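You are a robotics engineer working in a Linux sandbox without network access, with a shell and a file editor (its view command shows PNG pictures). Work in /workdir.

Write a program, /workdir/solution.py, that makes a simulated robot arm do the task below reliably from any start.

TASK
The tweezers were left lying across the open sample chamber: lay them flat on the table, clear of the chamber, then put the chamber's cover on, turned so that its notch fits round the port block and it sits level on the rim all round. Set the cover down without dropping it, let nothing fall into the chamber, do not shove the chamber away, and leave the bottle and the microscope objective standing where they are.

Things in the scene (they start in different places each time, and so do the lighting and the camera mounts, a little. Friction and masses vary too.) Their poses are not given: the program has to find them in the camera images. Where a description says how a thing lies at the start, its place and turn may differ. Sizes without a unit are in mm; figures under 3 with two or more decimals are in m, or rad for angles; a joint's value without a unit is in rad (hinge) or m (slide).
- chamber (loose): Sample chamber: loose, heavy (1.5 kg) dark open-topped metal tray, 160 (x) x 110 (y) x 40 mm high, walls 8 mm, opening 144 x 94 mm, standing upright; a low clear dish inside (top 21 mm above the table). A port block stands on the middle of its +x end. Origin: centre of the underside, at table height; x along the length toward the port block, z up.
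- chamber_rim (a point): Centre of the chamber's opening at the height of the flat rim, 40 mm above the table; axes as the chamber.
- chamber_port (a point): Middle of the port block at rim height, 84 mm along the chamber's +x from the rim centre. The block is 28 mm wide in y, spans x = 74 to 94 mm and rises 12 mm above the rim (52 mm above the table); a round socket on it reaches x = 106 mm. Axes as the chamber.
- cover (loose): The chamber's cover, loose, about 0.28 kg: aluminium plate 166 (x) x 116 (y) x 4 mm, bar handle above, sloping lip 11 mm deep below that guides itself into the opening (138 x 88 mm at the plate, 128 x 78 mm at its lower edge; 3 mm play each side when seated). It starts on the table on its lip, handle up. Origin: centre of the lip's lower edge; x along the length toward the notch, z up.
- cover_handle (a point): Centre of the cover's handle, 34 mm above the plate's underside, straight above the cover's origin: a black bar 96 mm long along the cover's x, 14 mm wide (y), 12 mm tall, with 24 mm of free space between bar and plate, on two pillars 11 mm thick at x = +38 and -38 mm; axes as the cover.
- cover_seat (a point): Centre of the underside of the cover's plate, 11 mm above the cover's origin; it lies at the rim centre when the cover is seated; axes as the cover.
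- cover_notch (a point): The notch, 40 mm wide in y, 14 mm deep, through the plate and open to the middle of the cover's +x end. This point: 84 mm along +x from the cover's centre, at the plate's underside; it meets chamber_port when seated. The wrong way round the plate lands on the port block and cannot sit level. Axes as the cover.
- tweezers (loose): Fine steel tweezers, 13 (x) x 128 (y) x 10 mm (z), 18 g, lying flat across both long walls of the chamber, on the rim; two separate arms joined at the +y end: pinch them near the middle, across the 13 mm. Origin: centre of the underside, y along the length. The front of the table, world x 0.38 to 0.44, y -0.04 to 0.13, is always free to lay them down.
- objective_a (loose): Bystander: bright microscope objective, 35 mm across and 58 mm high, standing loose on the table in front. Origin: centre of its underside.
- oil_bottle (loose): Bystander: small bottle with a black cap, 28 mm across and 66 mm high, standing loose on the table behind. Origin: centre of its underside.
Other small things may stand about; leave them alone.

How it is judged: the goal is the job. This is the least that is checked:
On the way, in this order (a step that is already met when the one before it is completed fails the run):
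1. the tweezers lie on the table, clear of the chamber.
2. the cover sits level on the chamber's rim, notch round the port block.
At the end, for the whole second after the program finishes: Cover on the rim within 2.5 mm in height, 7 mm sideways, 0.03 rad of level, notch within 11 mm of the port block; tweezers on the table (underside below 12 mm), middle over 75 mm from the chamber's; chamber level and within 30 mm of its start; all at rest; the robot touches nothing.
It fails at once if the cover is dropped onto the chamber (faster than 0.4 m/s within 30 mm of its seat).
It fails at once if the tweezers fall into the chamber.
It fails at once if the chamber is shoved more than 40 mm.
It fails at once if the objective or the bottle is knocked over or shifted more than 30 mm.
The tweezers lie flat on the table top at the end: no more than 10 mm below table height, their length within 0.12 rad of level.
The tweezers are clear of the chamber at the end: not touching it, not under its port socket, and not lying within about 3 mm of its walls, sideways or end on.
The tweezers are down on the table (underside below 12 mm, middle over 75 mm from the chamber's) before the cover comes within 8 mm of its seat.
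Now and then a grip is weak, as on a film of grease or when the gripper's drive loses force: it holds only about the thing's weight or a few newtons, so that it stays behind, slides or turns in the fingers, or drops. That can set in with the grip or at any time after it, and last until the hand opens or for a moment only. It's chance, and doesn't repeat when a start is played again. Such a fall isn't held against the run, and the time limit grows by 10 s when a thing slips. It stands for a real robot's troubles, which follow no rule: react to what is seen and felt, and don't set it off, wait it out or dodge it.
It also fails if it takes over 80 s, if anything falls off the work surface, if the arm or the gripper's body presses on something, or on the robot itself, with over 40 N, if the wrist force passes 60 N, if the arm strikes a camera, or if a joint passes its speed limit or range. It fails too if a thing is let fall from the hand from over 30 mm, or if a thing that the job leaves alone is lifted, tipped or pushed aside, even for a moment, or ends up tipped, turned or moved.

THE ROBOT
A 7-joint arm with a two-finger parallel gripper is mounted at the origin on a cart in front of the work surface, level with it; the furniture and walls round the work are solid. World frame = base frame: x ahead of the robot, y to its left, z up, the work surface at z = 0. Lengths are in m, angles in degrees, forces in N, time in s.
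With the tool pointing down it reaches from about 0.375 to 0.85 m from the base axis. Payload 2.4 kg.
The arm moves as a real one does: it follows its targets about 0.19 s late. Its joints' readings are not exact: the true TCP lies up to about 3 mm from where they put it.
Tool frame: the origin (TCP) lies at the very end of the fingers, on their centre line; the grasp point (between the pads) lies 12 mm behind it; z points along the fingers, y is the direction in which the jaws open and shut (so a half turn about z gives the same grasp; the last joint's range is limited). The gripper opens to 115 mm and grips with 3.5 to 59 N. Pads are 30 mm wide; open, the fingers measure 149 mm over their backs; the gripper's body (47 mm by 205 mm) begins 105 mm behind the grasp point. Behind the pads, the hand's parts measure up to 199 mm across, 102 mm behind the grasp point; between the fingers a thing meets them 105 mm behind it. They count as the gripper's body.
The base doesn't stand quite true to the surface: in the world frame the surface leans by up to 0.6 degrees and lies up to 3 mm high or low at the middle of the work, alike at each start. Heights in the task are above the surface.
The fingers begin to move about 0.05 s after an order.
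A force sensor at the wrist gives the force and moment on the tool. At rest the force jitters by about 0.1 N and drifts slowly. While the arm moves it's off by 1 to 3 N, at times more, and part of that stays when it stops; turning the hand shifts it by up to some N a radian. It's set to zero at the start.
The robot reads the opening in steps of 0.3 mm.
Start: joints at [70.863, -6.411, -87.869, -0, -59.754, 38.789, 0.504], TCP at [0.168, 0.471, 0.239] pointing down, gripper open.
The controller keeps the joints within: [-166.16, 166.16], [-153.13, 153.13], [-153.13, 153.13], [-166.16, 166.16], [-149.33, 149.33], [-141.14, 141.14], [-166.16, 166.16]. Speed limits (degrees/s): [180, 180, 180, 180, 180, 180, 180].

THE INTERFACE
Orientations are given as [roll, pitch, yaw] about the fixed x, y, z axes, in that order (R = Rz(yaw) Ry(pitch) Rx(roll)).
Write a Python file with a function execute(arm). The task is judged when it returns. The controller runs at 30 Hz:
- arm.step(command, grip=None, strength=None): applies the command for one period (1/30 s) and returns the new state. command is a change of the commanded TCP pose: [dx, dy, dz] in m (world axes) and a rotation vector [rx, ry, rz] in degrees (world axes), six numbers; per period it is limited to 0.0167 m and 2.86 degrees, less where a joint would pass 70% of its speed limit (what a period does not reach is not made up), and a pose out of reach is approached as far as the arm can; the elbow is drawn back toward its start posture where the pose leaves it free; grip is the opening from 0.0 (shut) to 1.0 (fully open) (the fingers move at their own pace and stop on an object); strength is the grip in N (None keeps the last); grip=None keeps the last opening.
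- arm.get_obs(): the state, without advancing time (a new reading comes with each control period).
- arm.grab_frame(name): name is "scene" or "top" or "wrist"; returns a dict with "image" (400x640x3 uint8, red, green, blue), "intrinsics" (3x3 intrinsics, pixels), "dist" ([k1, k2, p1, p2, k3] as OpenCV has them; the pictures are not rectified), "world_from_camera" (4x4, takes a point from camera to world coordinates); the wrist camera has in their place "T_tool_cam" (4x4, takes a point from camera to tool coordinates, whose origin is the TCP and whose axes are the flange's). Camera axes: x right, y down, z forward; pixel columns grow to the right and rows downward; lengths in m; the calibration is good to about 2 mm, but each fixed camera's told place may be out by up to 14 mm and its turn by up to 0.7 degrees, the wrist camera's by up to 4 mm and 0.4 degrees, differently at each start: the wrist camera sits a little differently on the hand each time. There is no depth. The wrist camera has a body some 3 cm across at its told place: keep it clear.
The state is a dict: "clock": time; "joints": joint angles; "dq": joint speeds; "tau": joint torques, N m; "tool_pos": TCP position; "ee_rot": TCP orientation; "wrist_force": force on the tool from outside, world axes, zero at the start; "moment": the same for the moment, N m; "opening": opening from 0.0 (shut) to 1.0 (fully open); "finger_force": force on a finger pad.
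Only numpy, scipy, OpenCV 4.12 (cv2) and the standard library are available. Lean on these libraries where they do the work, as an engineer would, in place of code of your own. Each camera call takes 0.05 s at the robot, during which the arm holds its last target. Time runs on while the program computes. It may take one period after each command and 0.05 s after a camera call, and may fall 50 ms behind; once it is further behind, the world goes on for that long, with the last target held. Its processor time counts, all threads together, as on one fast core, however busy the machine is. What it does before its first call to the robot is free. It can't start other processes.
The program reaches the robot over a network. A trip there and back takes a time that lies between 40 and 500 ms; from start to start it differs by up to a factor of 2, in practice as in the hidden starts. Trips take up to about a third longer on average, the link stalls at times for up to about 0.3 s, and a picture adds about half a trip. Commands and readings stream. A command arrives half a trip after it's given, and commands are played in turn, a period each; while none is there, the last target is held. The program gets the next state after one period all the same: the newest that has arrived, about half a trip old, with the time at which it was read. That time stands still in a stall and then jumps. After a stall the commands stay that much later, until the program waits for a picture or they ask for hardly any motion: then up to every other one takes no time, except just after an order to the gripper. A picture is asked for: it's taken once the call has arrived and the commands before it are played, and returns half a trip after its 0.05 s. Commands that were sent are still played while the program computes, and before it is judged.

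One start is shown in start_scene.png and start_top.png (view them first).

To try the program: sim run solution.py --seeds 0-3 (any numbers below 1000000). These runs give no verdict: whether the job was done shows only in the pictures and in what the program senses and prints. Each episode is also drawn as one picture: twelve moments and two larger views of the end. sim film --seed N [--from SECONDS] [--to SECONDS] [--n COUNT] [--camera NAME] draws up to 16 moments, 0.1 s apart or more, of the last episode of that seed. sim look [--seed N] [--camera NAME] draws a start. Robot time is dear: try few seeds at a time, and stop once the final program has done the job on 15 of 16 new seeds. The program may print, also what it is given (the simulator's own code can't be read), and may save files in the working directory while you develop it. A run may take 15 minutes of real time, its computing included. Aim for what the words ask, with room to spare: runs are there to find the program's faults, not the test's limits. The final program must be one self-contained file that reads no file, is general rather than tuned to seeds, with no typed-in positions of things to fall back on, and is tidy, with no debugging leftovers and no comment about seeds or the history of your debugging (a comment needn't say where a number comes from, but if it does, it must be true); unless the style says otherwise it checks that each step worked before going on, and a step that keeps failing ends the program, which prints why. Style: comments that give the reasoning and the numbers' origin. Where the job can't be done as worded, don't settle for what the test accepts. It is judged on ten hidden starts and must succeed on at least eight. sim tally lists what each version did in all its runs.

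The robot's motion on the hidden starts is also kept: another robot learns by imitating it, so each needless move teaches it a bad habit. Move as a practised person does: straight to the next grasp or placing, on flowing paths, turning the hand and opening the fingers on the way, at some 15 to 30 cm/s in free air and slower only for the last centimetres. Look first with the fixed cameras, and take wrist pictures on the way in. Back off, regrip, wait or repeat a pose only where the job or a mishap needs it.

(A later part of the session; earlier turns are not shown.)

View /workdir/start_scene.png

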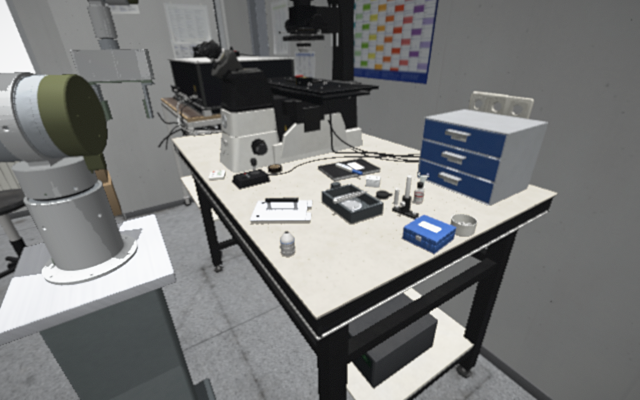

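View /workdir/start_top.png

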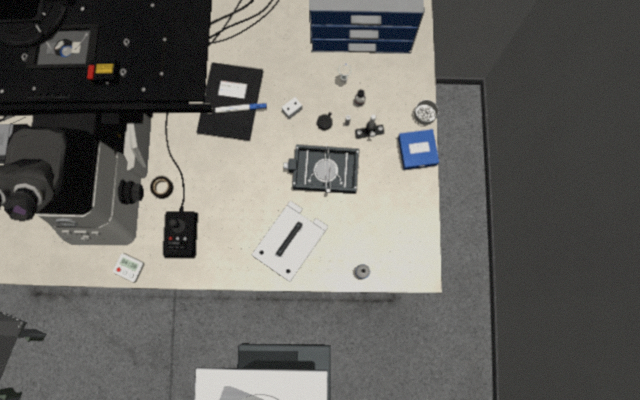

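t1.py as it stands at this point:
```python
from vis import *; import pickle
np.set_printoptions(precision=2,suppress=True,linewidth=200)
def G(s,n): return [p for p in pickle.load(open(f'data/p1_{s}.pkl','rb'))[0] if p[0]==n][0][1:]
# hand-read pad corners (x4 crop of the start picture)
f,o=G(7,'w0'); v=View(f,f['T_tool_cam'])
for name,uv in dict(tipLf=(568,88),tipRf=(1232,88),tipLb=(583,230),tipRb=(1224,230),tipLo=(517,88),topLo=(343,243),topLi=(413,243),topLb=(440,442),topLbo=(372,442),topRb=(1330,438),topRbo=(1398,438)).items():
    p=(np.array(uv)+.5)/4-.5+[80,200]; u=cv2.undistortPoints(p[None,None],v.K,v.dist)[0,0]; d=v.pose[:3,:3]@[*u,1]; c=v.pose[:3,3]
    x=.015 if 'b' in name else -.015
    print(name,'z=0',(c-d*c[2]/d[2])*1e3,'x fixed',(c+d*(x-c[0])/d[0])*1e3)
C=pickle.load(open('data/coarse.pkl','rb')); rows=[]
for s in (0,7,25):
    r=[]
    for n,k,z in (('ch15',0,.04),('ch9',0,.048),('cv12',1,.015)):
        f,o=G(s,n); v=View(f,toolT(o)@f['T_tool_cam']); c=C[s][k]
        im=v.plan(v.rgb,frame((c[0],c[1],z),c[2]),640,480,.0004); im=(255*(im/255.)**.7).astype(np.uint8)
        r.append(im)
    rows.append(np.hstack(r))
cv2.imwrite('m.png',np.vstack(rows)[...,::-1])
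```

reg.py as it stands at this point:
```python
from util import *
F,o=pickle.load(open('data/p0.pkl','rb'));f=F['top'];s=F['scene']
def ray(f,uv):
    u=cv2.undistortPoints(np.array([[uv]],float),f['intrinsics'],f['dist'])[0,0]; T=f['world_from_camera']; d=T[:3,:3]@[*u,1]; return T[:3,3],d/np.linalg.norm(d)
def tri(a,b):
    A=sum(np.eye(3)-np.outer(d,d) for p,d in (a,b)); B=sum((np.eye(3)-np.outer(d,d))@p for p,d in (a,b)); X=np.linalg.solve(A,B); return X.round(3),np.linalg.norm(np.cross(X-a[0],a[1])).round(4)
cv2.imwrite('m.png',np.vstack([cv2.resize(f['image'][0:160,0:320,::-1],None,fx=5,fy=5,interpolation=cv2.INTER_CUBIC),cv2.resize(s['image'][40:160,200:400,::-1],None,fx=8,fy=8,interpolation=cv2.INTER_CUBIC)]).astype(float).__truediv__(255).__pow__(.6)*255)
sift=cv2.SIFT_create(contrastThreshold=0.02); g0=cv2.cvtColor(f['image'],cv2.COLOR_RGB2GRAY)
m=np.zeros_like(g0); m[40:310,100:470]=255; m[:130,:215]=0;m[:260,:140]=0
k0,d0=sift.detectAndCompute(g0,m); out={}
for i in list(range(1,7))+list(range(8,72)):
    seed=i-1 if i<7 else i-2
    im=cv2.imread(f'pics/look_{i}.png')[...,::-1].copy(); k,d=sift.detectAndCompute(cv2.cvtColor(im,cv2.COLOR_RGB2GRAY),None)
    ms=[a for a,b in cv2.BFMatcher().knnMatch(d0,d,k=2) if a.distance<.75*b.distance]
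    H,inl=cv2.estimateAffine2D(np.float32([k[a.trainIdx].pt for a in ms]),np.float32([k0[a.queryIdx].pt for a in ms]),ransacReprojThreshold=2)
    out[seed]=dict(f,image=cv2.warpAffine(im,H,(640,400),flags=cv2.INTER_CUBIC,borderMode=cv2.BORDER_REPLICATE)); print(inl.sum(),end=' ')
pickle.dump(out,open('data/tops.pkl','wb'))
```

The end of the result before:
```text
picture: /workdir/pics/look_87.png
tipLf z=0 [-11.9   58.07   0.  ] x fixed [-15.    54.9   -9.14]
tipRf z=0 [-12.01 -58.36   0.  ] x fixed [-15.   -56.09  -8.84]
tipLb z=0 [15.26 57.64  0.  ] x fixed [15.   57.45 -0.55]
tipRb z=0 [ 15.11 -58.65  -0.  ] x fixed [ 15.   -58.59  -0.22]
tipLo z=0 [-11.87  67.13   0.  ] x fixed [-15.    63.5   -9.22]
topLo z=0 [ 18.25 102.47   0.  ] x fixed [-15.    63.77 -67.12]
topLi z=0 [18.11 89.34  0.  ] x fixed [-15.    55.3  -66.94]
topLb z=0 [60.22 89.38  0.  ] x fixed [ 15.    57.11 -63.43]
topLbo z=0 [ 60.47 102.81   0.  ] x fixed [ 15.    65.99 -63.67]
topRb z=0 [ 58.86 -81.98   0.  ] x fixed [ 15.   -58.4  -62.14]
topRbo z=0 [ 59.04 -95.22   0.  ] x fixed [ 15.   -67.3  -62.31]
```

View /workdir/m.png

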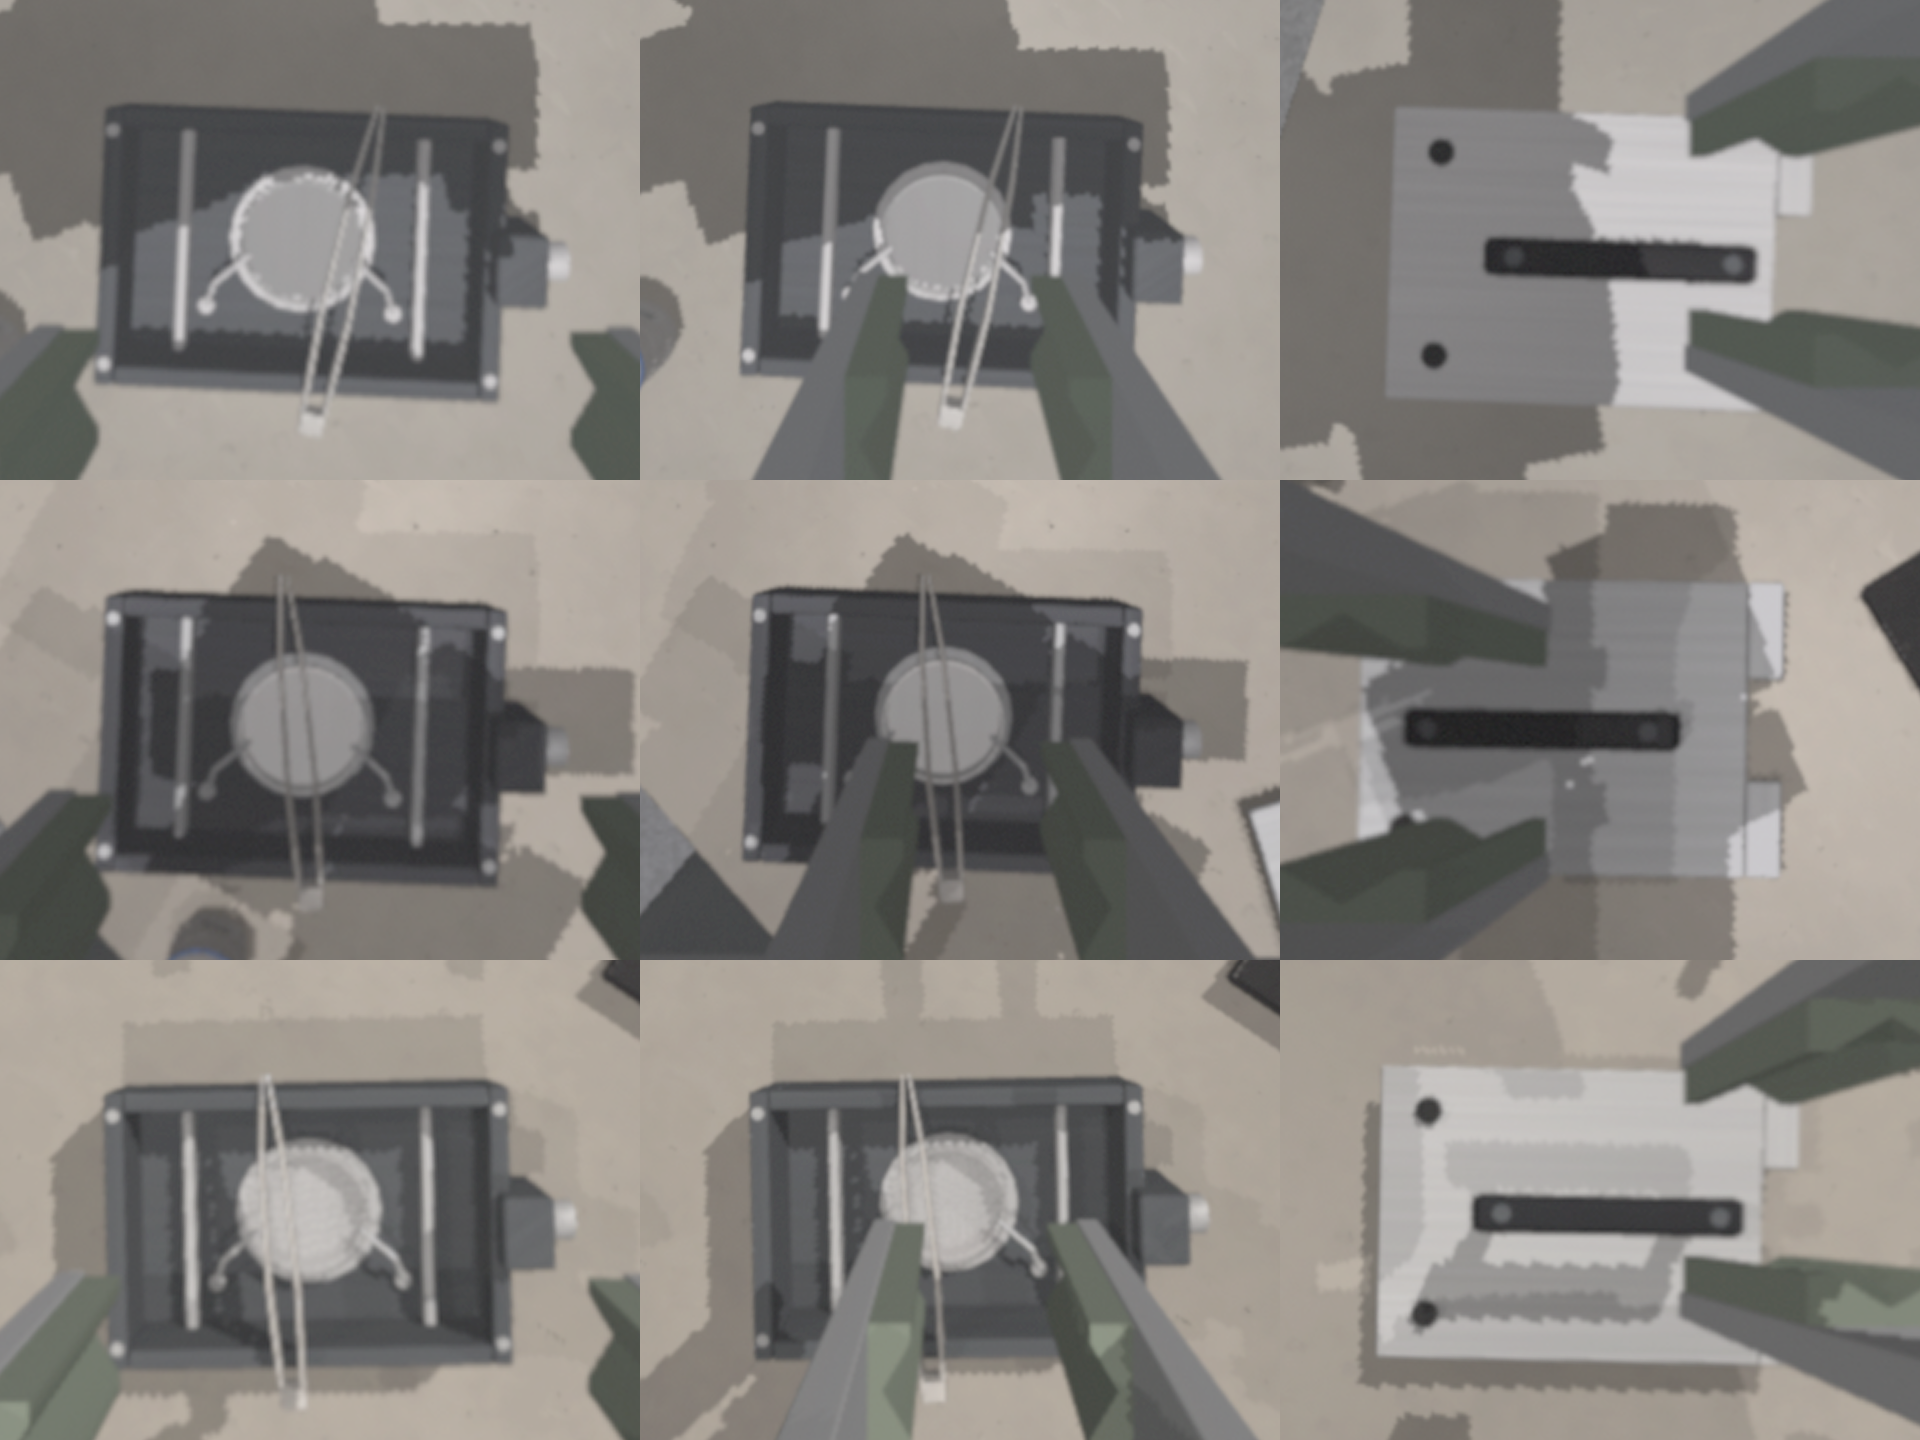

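```bash
cd /workdir; cat > vis.py <<'E'
from collections import namedtuple
from itertools import product

import cv2
import numpy as np
from scipy.optimize import least_squares
from scipy.spatial.transform import Rotation
MM=1e-3
def frame(pos=(0,0,0),yaw=0.):
    T=np.eye(4); T[:3,:3]=Rotation.from_euler("z",yaw,degrees=True).as_matrix(); T[:3,3]=pos; return T
def apply(T,p): return np.asarray(p,float)@T[:3,:3].T+T[:3,3]
def nudged(T,d):
    D=np.eye(4); D[:3,:3]=cv2.Rodrigues(np.array(d[3:],float))[0]; D[:3,3]=d[:3]; return T@D
def toolT(o):
    T=np.eye(4);T[:3,:3]=Rotation.from_euler('xyz',o['ee_rot'],degrees=True).as_matrix();T[:3,3]=o['tool_pos'];return T
def box(x,y,z): return np.array(list(product(x,y,z)))*MM
def disc(x,y,z,r):
    a=np.linspace(0,2*np.pi,12,endpoint=False); return np.c_[x+r*np.cos(a),y+r*np.sin(a),np.full(12,z)]*MM
DARK,HIDES,BRIGHT=-1,0,1
def chamber(sx=76.5,sy=47,sz=41): return [(box((-80,80),(-55,55),(0,40)),DARK),(box((74,106),(-14,14),(0,52)),HIDES)]+[(disc(x,y,sz,3),BRIGHT) for x,y in product((-sx,sx),(-sy,sy))]
def cover(dx=-64,dy=40,dz=16): return [(box((-83,83),(-58,58),(11,15)),BRIGHT),(box((69,86),(-20,20),(11,15)),HIDES),(disc(dx,dy,dz,5),DARK),(disc(dx,-dy,dz,5),DARK),(box((-48,48),(-7,7),(39,51)),DARK)]
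def pads(w=13.6,t=9,L=64): return [(box((-w,w),(s*57.5,s*(57.5+t)),(-L,0)),BRIGHT) for s in(-1,1)]
def hand(gap):
    return [box((-16,16),(s*gap/2,s*(gap/2+18)),(-117,0)) for s in (-1,1)]+[box((-28,30),(-105,105),(-117,-112)),box((-25,30),(-105,105),(-170,-117))]
class View:
    def __init__(s,f,T,blind=()):
        s.rgb=f['image'];s.K=f['intrinsics'];s.dist=f['dist'];s.pose=T; s.inv=np.linalg.inv(T)
        s.log=np.log(s.rgb.astype(np.float32)+15)
        s.seen=np.ones(s.rgb.shape[:2],np.uint8)
        for b in blind: s.blank(s.seen,s.project(b))
    @staticmethod
    def blank(mask,uv):
        h=cv2.convexHull(np.clip(uv,-2000,2000).round().astype(np.int32)); cv2.fillConvexPoly(mask,h,0); cv2.polylines(mask,[h],True,0,5)
    def project(s,p):
        return cv2.projectPoints(apply(s.inv,p),np.zeros(3),np.zeros(3),s.K,s.dist)[0][:,0]
    def plan(s,img,T,nx,ny,res):
        P=s.inv@T
        H=P[:3][:,[0,1,3]]@np.array([[res,0,-res*(nx-1)/2],[0,res,-res*(ny-1)/2],[0,0,1]])
        m=cv2.initUndistortRectifyMap(s.K,s.dist,np.linalg.inv(H),np.eye(3),(nx,ny),cv2.CV_32FC1)
        return cv2.remap(img,*m,cv2.INTER_CUBIC,borderMode=cv2.BORDER_REPLICATE)
def sample(img,uv):
    uv=uv.astype(np.float32); return cv2.remap(img,uv.reshape(len(uv),-1,2),None,cv2.INTER_LINEAR).reshape(uv.shape[:-1])
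def outline(view,parts,pose,spacing=4):
    seen=view.seen.copy(); P=[];N=[]
    for V,tone in reversed(parts):
        uv=view.project(apply(pose,V)); idx=cv2.convexHull(uv.astype(np.float32),returnPoints=False)[:,0]
        if tone:
            p=[];n=[]
            for a,b in zip(idx,np.roll(idx,-1)):
                d=uv[b]-uv[a]; L=np.hypot(*d); k=int(np.ceil(L/spacing))
                p.append(np.linspace(V[a],V[b],2*k+1)[1::2]); n.append(np.tile(tone*np.array([-d[1],d[0]])/L,(k,1)))
            p=np.vstack(p);n=np.vstack(n); ok=sample(seen,view.project(apply(pose,p)))>0
            P.append(p[ok]);N.append(n[ok])
        view.blank(seen,uv)
    return np.vstack(P),np.vstack(N)
def edges(view,img,pose,P,N,reach,weak):
    uv=view.project(apply(pose,P)); t=np.arange(-reach-1,reach+1.1,.5)
    prof=sample(img,uv[:,None]+t[:,None]*N[:,None]); g=prof[:,4:]-prof[:,:-4]; t=t[2:-2]
    peak=np.zeros(g.shape,bool); peak[:,1:-1]=(g[:,1:-1]>=g[:,:-2])&(g[:,1:-1]>g[:,2:])&(g[:,1:-1]>weak)
    k=np.argmax(peak*np.sqrt(np.abs(g))*np.exp(-.5*(t/reach)**2),1); ok=peak.any(1); r=np.arange(len(k)); k=np.clip(k,1,len(t)-2)
    a,b,c=g[r,k-1],g[r,k],g[r,k+1]; off=t[k]+.25*(a-c)/np.minimum(a-2*b+c,-1e-9)
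    return uv+off[:,None]*N,np.where(ok,off,np.inf)
def fit(view,img,parts,pose,free,reaches=(7,4,2.5),weak=.04):
    free=list(free)
    for reach in reaches:
        P,N=outline(view,parts,pose)
        if len(P)<30: return pose,0.
        Q,off=edges(view,img,pose,P,N,reach,weak); ok=np.isfinite(off)
        if ok.sum()<20: return pose,0.
        def moved(x):
            d=np.zeros(6); d[free]=x; return nudged(pose,d*[MM,MM,MM,.01,.01,.01])
        r=least_squares(lambda x:((view.project(apply(moved(x),P[ok]))-Q[ok])*N[ok]).sum(1),np.zeros(len(free)),loss='cauchy',f_scale=reach/5,max_nfev=12,ftol=1e-3)
        pose=moved(r.x)
    return pose,np.sum(np.abs(r.fun)<1)/len(P)
def draw(view,parts,pose,k=3):
    im=cv2.resize((255*(view.rgb/255.)**.7).astype(np.uint8),None,fx=k,fy=k,interpolation=cv2.INTER_CUBIC)
    P,N=outline(view,parts,pose)
    for p,n in zip(view.project(apply(pose,P)),N):
        q=(p+.5)*k-.5; cv2.circle(im,tuple(q.round().astype(int).tolist()),1,(255,0,0),-1)
    return im
def green(v): return cv2.GaussianBlur(v.log[...,1]-(v.log[...,0]+v.log[...,2])/2,(0,0),.8)
E
cat > t2.py <<'E'
from vis import *; import pickle,time
np.set_printoptions(precision=2,suppress=True,linewidth=200)
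def G(s,n): return [p for p in pickle.load(open(f'data/p1_{s}.pkl','rb'))[0] if p[0]==n][0][1:]
f,o=G(7,'w0'); ims=[G(s,'w0')[0]['image'] for s in(0,7,25)]+[cv2.imread(f'pics/look_{i}.png')[...,::-1].copy() for i in range(72,88)]
V=[View(dict(f,image=i),f['T_tool_cam']) for i in ims]; GI=[green(v) for v in V]
par=np.array([13.6,9,64,0,0,0.]) 
def mk(p): 
    w,t,L=p[:3]; return [(box((-w,w),(s*57.5,s*(57.5+t)),(-L,0)),BRIGHT) for s in(-1,1)]
for w,t,L in [(13.6,9,64),(13,9,64),(14.2,9,64),(13.6,8.5,64),(13.6,9.5,64),(13.6,9,62),(13.6,9,66),(15,9,64)]:
    R=[fit(v,g,mk((w,t,L)),np.eye(4),(0,1,2),(8,4,2.5),.012) for v,g in zip(V,GI)]
    X=np.array([r[0][:3,3] for r in R])*1e3; print(w,t,L,X.mean(0),X.std(0),np.mean([r[1] for r in R]).round(3),np.min([r[1] for r in R]).round(3))
    if (w,t,L)==(13.6,9,64): R0=R;print(X.T)
cv2.imwrite('m.png',np.vstack([draw(V[i],pads(),R0[i][0],5)[1050:1650,700:2400] for i in (0,2)]+[cv2.cvtColor(cv2.resize((GI[2]*1200+100).clip(0,255).astype(np.uint8),None,fx=5,fy=5),8)[1050:1650,700:2400]])[...,::-1])
E
python3 t2.py
```

View /workdir/m.png

```text
13.6 9 64 [ 0.58 -1.03  1.31] [1.85 1.46 1.67] 0.769 0.714
[[ 2.65  0.61  2.09  2.45 -1.81 -0.12 -3.4   2.78  2.66 -0.24  1.19  2.16 -1.02  0.98 -1.49  0.73 -2.57  1.    2.4 ]
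 [-2.45 -0.35  1.1  -1.29 -4.14 -0.52 -1.12  0.19 -2.05 -2.79 -0.31 -1.86 -3.06  1.36 -1.27  0.18 -1.16  1.25 -1.21]
 [ 0.29  0.59  0.97  2.73  1.12 -0.76  1.56  0.96  4.02  3.04  3.73 -0.03  1.06  4.49 -1.52  1.09  0.57 -1.35  2.3 ]]
13 9 64 [ 0.76 -1.03  1.3 ] [1.8  1.47 1.66] 0.658 0.598
14.2 9 64 [ 0.74 -1.    1.51] [1.87 1.48 1.67] 0.644 0.528
13.6 8.5 64 [ 0.23 -1.06  0.43] [1.84 1.45 1.65] 0.793 0.736
13.6 9.5 64 [ 0.98 -0.97  2.27] [1.88 1.48 1.68] 0.741 0.683
13.6 9 62 [ 0.58 -1.03 -0.72] [1.85 1.46 1.67] 0.838 0.78
13.6 9 66 [ 0.56 -1.03  3.35] [1.86 1.46 1.67] 0.741 0.707
15 9 64 [ 1.08 -1.01  1.42] [2.02 1.47 1.68] 0.463 0.415
```

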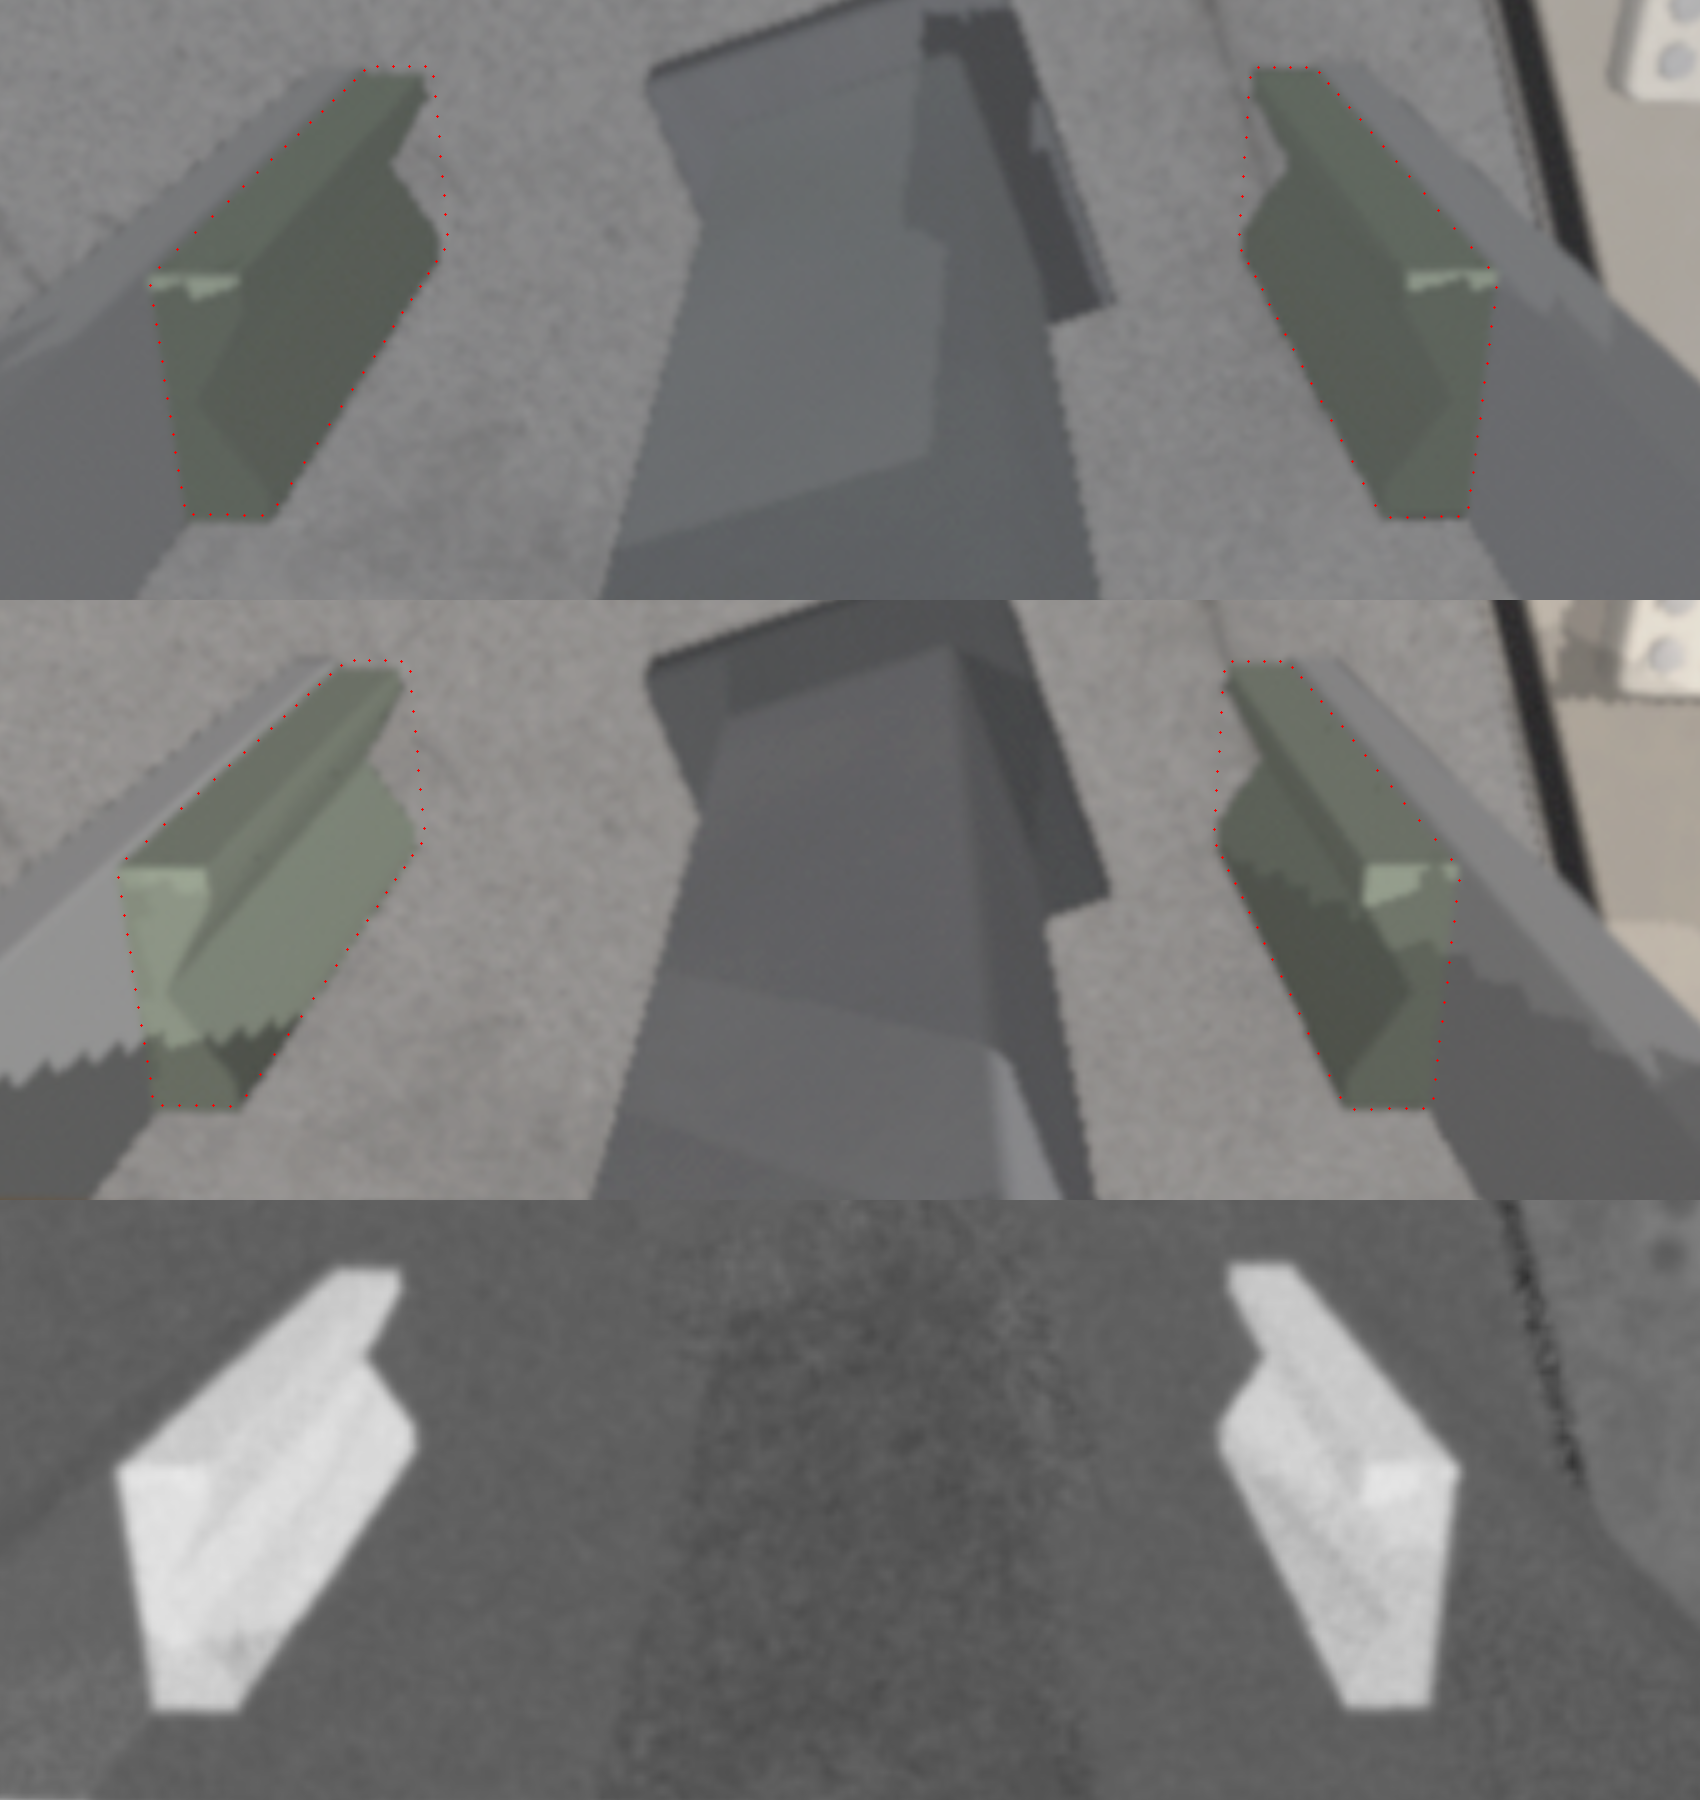

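```bash
cd /workdir; cat > t3.py <<'E'
from vis import *; import pickle,time
np.set_printoptions(precision=2,suppress=True,linewidth=200)
D={s:pickle.load(open(f'data/p1_{s}.pkl','rb'))[0] for s in (0,7,25)}
def G(s,n): return [p for p in D[s] if p[0]==n][0][1:]
def joint(V,I,mk,par,poses,free,weak):
    par=np.array(par,float); free=list(free); nf=len(free); npar=len(par)
    for it in range(3):
        poses=[fit(v,g,mk(*par),p,free,(6,3,2.5) if it==0 else (2.5,),weak)[0] for v,g,p in zip(V,I,poses)]
        J=[];r=[]
        for k,(v,g,p) in enumerate(zip(V,I,poses)):
            P,N=outline(v,mk(*par),p); Q,off=edges(v,g,p,P,N,2.5,weak); ok=np.abs(off)<1.5; u0=v.project(apply(p,P)); A=np.zeros((len(P),npar+nf*len(V)))
            for j in range(npar):
                q=par.copy();q[j]+=1e-3; P2,_=outline(v,mk(*q),p)
                if len(P2)!=len(P) or np.abs(P2-P).max()>1e-4: ok[:]=False;break
                A[:,j]=((v.project(apply(p,P2))-u0)*N).sum(1)/1e-3
            for j,fr in enumerate(free):
                d=np.zeros(6);d[fr]=1e-5; A[:,npar+k*nf+j]=((v.project(apply(nudged(p,d),P))-u0)*N).sum(1)/1e-2
            J.append(A[ok]);r.append(off[ok])
        J=np.vstack(J);r=np.hstack(r);x=np.linalg.lstsq(J,r,rcond=1e-8)[0]; par+=x[:npar]; print(par,(r-J@x).std().round(3),len(r))
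    return par,poses
f,o=G(7,'w0'); ims=[G(s,'w0')[0]['image'] for s in(0,7,25)]+[cv2.imread(f'pics/look_{i}.png')[...,::-1].copy() for i in range(72,88)]
V=[View(dict(f,image=i),f['T_tool_cam']) for i in ims]; GI=[green(v) for v in V]
for free in (range(6),(0,1,2,5),(0,1,2)):
    par,ps=joint(V,GI,pads,(13.6,8.7,62),[np.eye(4)]*19,free,.03)
    X=np.array([np.r_[p[:3,3]*1e3,Rotation.from_matrix(p[:3,:3]).as_rotvec(degrees=True)] for p in ps]);print(X.mean(0),X.std(0));print(X[:3])
    if len(free)==4: cal={s:np.linalg.inv(p)@f['T_tool_cam'] for s,p in zip((0,7,25),ps)}
pickle.dump(cal,open('data/cal.pkl','wb'))
C=pickle.load(open('data/coarse.pkl','rb'))
def WV(s,n):
    f,o=G(s,n); T=toolT(o); return View(f,T@cal[s],[apply(T,b) for b in hand(o['opening']*115)])
V=[WV(s,n) for s in D for n in('ch15','ch9','chb')]
p0=[fit(WV(s,'ch15'),WV(s,'ch15').log[...,1],chamber()[:2],frame((*C[s][0][:2],0),C[s][0][2]),(0,1,5),(16,8,4))[0] for s in D for n in range(3)]
par,ps=joint(V,[v.log[...,1].copy() for v in V],chamber,(76.5,47,41),p0,(0,1,2,5),.05)
for p in ps: print(p[:3,3]*1e3,np.degrees(np.arctan2(p[1,0],p[0,0])).round(2))
pickle.dump(ps,open('data/chp.pkl','wb'))
a=[draw(v,chamber(*par),p)[300:900,600:1240] for v,p in zip(V,ps)][1::3]
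o=[(255*(V[i].plan(V[i].rgb,ps[i]@frame((0,0,.05)),640,600,.00025)/255.)**.7).astype(np.uint8) for i in (0,3,6)]
V=[WV(s,n) for s in D for n in('cv12','cv8')]
p0=[fit(WV(s,'cv12'),WV(s,'cv12').log[...,2],cover()[-1:],frame((*C[s][1][:2],0),C[s][1][2]),(0,1,5),(16,8,4))[0] for s in D for n in range(2)]
par,ps=joint(V,[v.log[...,2].copy() for v in V],cover,(-64,40,16),p0,(0,1,2,5),.05)
for p in ps: print(p[:3,3]*1e3,np.degrees(np.arctan2(p[1,0],p[0,0])).round(2))
b=[draw(v,cover(*par),p)[300:900,600:1240] for v,p in zip(V,ps)][::2]
cv2.imwrite('m.png',np.vstack([np.hstack(a),np.hstack(b),np.hstack(o)])[...,::-1])
E
python3 t3.py
```

View /workdir/m.png

```text
[13.76  8.58 60.07] 0.192 2089
[13.77  8.59 59.99] 0.198 2107
[13.77  8.59 59.97] 0.204 2109
[ 0.25 -1.05 -3.35  0.02 -0.05 -0.05] [1.82 1.49 1.66 0.21 0.24 0.18]
[[ 2.2  -2.25 -4.37 -0.35 -0.23 -0.13]
 [ 0.55 -0.28 -4.12  0.01  0.39 -0.26]
 [ 1.64  1.28 -3.59 -0.09 -0.2  -0.32]]
[13.76  8.57 60.16] 0.231 1979
[13.77  8.57 60.03] 0.239 2110
[13.78  8.57 60.01] 0.241 2110
[ 0.26 -1.04 -3.33  0.    0.   -0.05] [1.82 1.49 1.64 0.   0.   0.21]
[[ 2.27 -2.35 -4.4   0.    0.   -0.28]
 [ 0.29 -0.25 -4.08  0.    0.   -0.28]
 [ 1.73  1.25 -3.59  0.    0.   -0.34]]
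[13.76  8.57 60.23] 0.304 1980
[13.77  8.57 60.04] 0.305 2109
[13.78  8.56 59.97] 0.317 2115
[ 0.27 -1.06 -3.33  0.    0.    0.  ] [1.84 1.46 1.64 0.   0.   0.  ]
[[ 2.3  -2.46 -4.33  0.    0.    0.  ]
 [ 0.39 -0.38 -4.17  0.    0.    0.  ]
 [ 1.83  1.1  -3.68  0.    0.    0.  ]]
[76.48 46.66 40.69] 0.325 857
[76.41 46.58 40.61] 0.304 956
[76.42 46.57 40.59] 0.307 958
[567.38 -79.72  -2.63] 14.14
[567.12 -79.59  -2.08] 14.21
[565.79 -81.04  -1.45] 14.15
[ 468.82 -158.33   -4.12] 43.91
[ 468.99 -158.28   -3.37] 44.01
[ 469.63 -160.86   -2.56] 43.96
[566.6   24.47  -2.27] 46.63
[566.28  24.69  -1.52] 46.73
[566.83  24.11   0.37] 46.59
[-64.32  40.3   16.08] 0.398 915
[-64.28  40.32  16.04] 0.403 918
[-64.27  40.31  16.1 ] 0.401 917
[ 536.84 -302.28   -2.64] 73.71
[ 536.73 -302.12   -2.21] 73.76
[595.11  48.79  -0.29] 24.46
[595.24  48.97   0.22] 24.5
[ 512.41 -280.21   -1.93] 66.82
[ 512.53 -279.94   -1.91] 66.81
```

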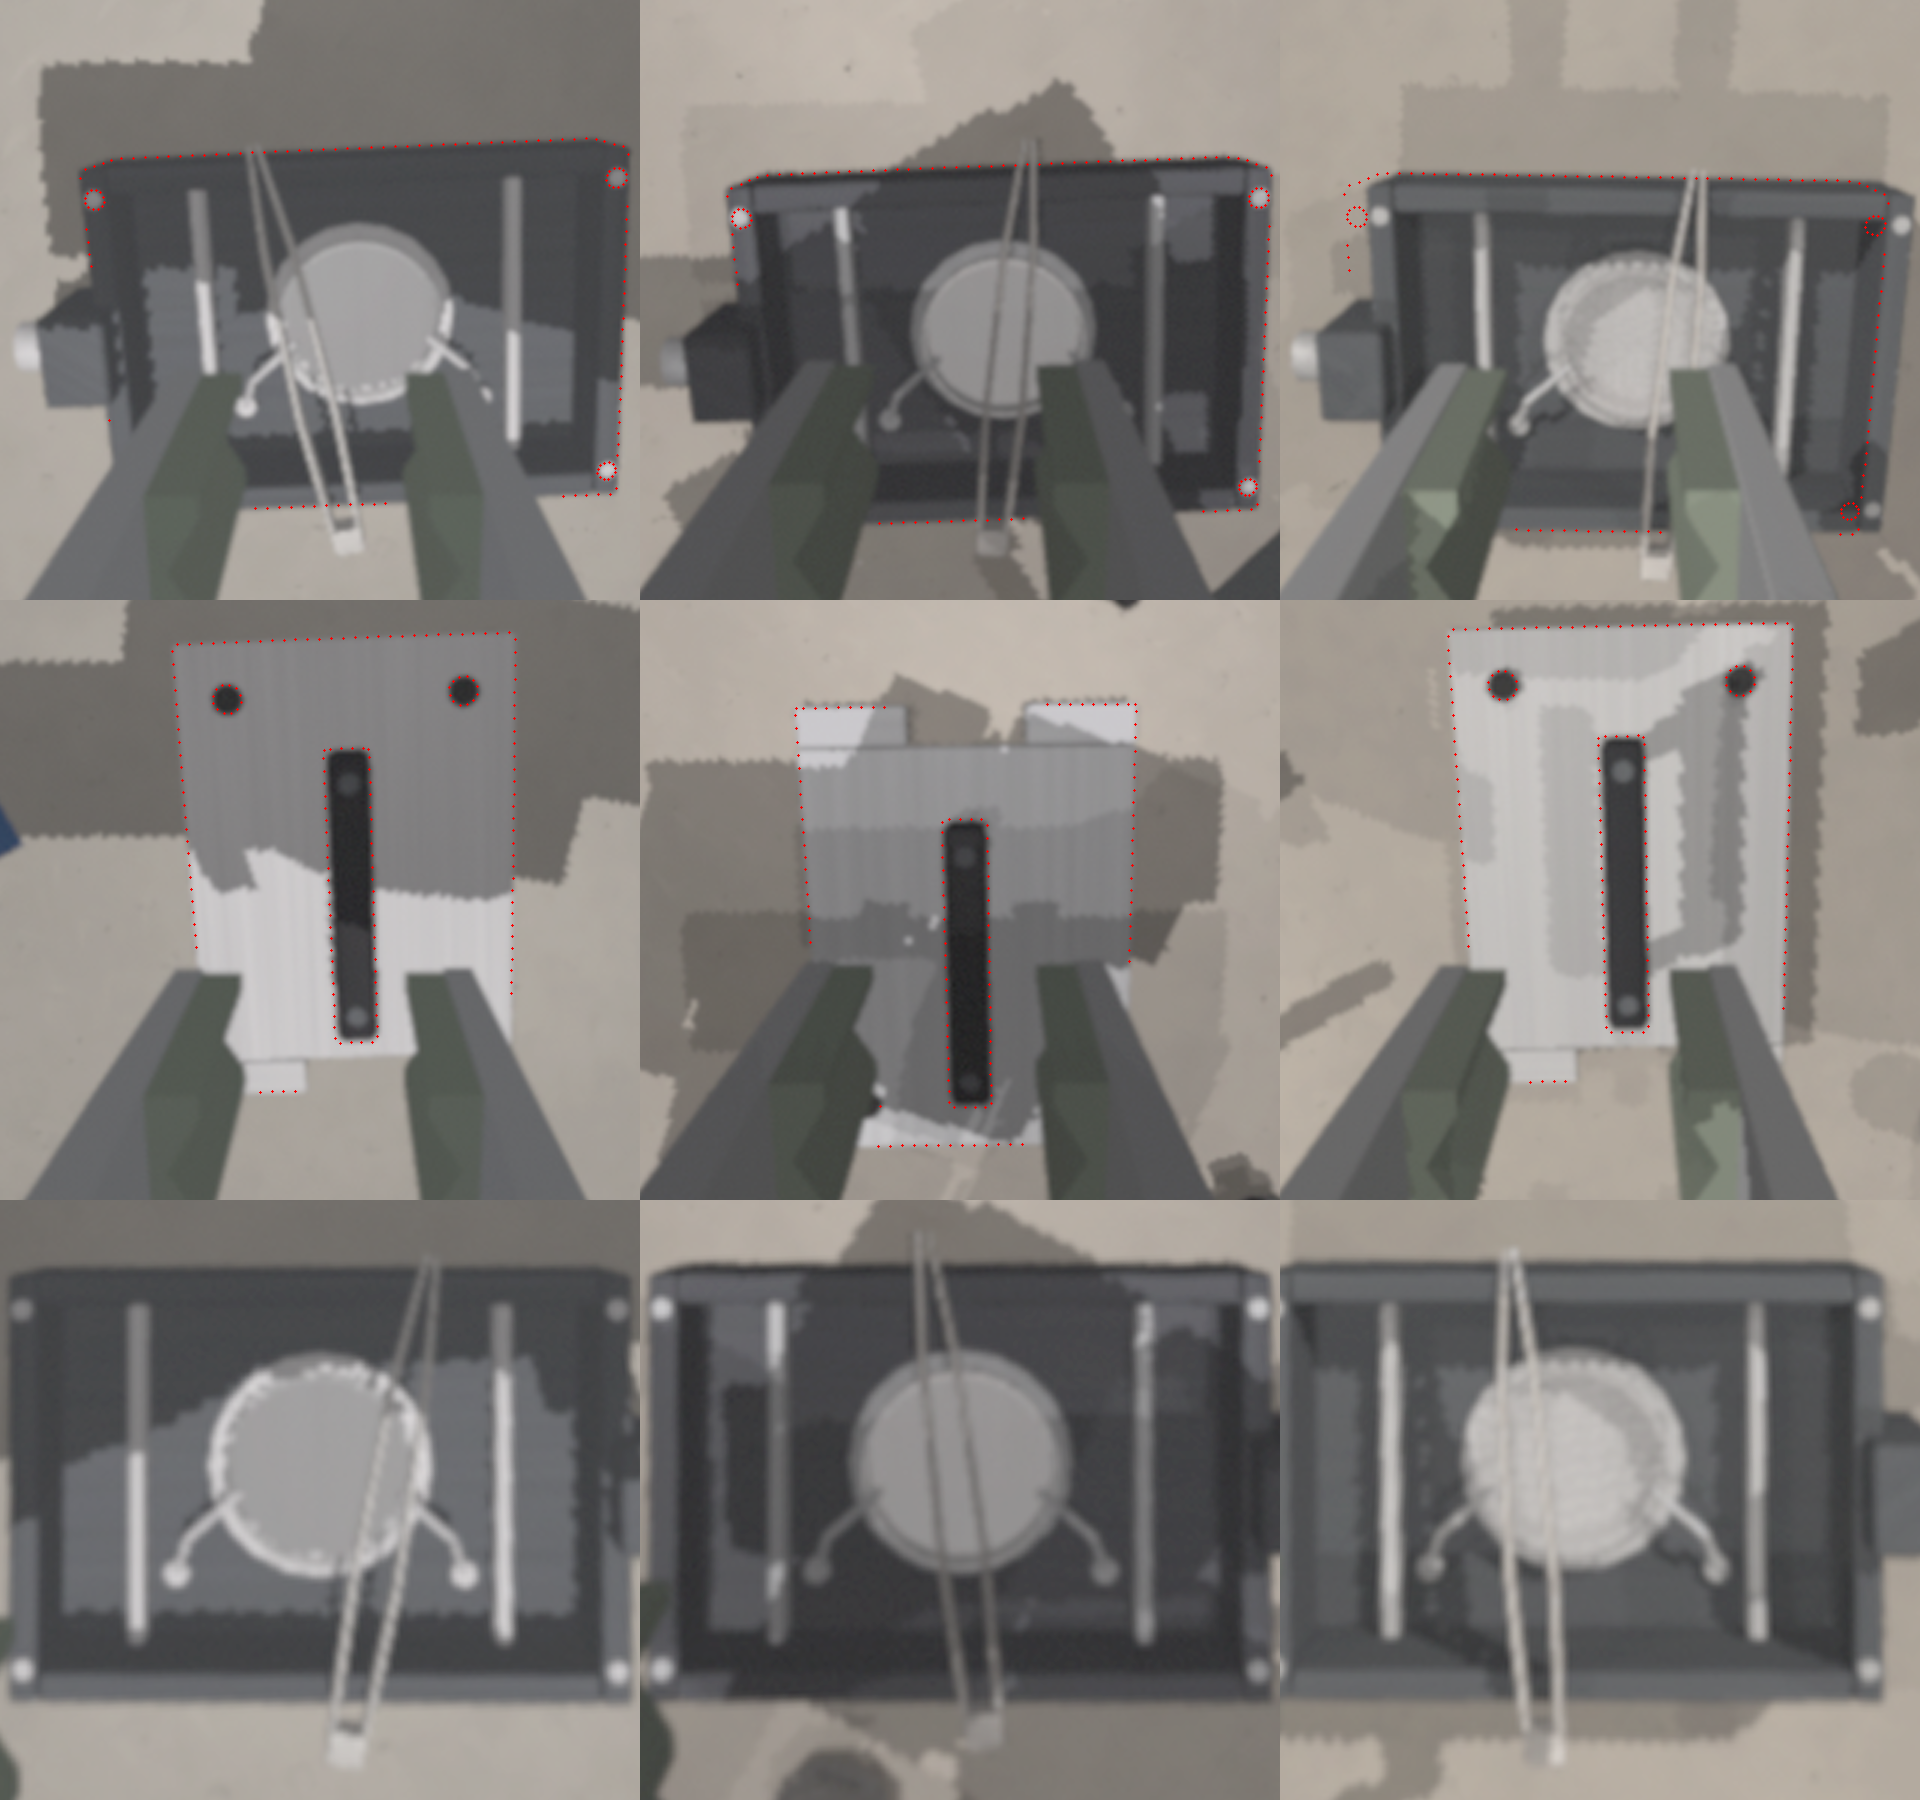

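```bash
cd /workdir; python3 - <<'E'
s=open('vis.py').read()
s=s.replace("s.log=np.log(s.rgb.astype(np.float32)+15)","s.log=np.log(s.rgb.astype(np.float32)+15); s.lin=s.rgb.astype(np.float32)+15")
s=s.replace("g=prof[:,4:]-prof[:,:-4];","g=(prof[:,4:]-prof[:,:-4])/prof.mean(1,keepdims=True);")
s=s.replace("cv2.GaussianBlur(v.log[...,1]-(v.log[...,0]+v.log[...,2])/2,(0,0),.8)","cv2.GaussianBlur(2*v.lin[...,1]/(v.lin[...,0]+v.lin[...,2]),(0,0),.8)")
open('vis.py','w').write(s)
s=open('t3.py').read()
s=s.replace(".log[",".lin[").replace("(range(6),(0,1,2,5),(0,1,2))","(range(6),)").replace("len(free)==4","1")
s=s.replace("frame((*C[s][0][:2],0),C[s][0][2]),(0,1,5),(16,8,4)","frame((*{0:(.567,-.08),7:(.469,-.158),25:(.561,.019)}[s],0),C[s][0][2]),(0,1,5),(6,4)")
open('t3.py','w').write(s)
E
python3 t3.py
```

```text
[13.75  8.56 60.04] 0.193 2088
[13.76  8.57 59.96] 0.198 2106
[13.76  8.57 59.94] 0.204 2109
[ 0.24 -1.05 -3.39  0.02 -0.05 -0.05] [1.82 1.49 1.66 0.21 0.23 0.18]
[[ 2.18 -2.25 -4.41 -0.34 -0.23 -0.13]
 [ 0.55 -0.27 -4.18  0.01  0.4  -0.26]
 [ 1.63  1.28 -3.63 -0.08 -0.19 -0.32]]
[76.27 46.44 40.43] 0.322 1076
[76.29 46.43 40.33] 0.318 1088
[76.29 46.43 40.34] 0.319 1087
[566.38 -79.43  -1.64] 14.25
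[566.47 -79.42  -1.38] 14.29
[565.59 -81.78  -0.65] 14.23
[ 469.93 -159.46   -3.07] 43.93
[ 469.94 -159.07   -2.59] 43.99
[ 470.49 -160.09   -1.56] 43.95
[561.33  19.08  -0.77] 46.63
[561.25  19.26  -0.45] 46.71
[561.21  17.78   0.22] 46.58
[-64.27  40.36  15.41] 0.375 940
[-64.55  38.62  28.15] 0.361 828
[-64.58  38.27  30.46] 0.348 936
[ 536.24 -301.44   -2.93] 73.86
[ 536.29 -301.51   -2.65] 73.88
[596.07  49.16  -1.11] 24.55
[595.92  49.29  -0.18] 24.54
[ 512.44 -279.52   -2.76] 66.87
[ 512.58 -279.42   -2.35] 66.81
```

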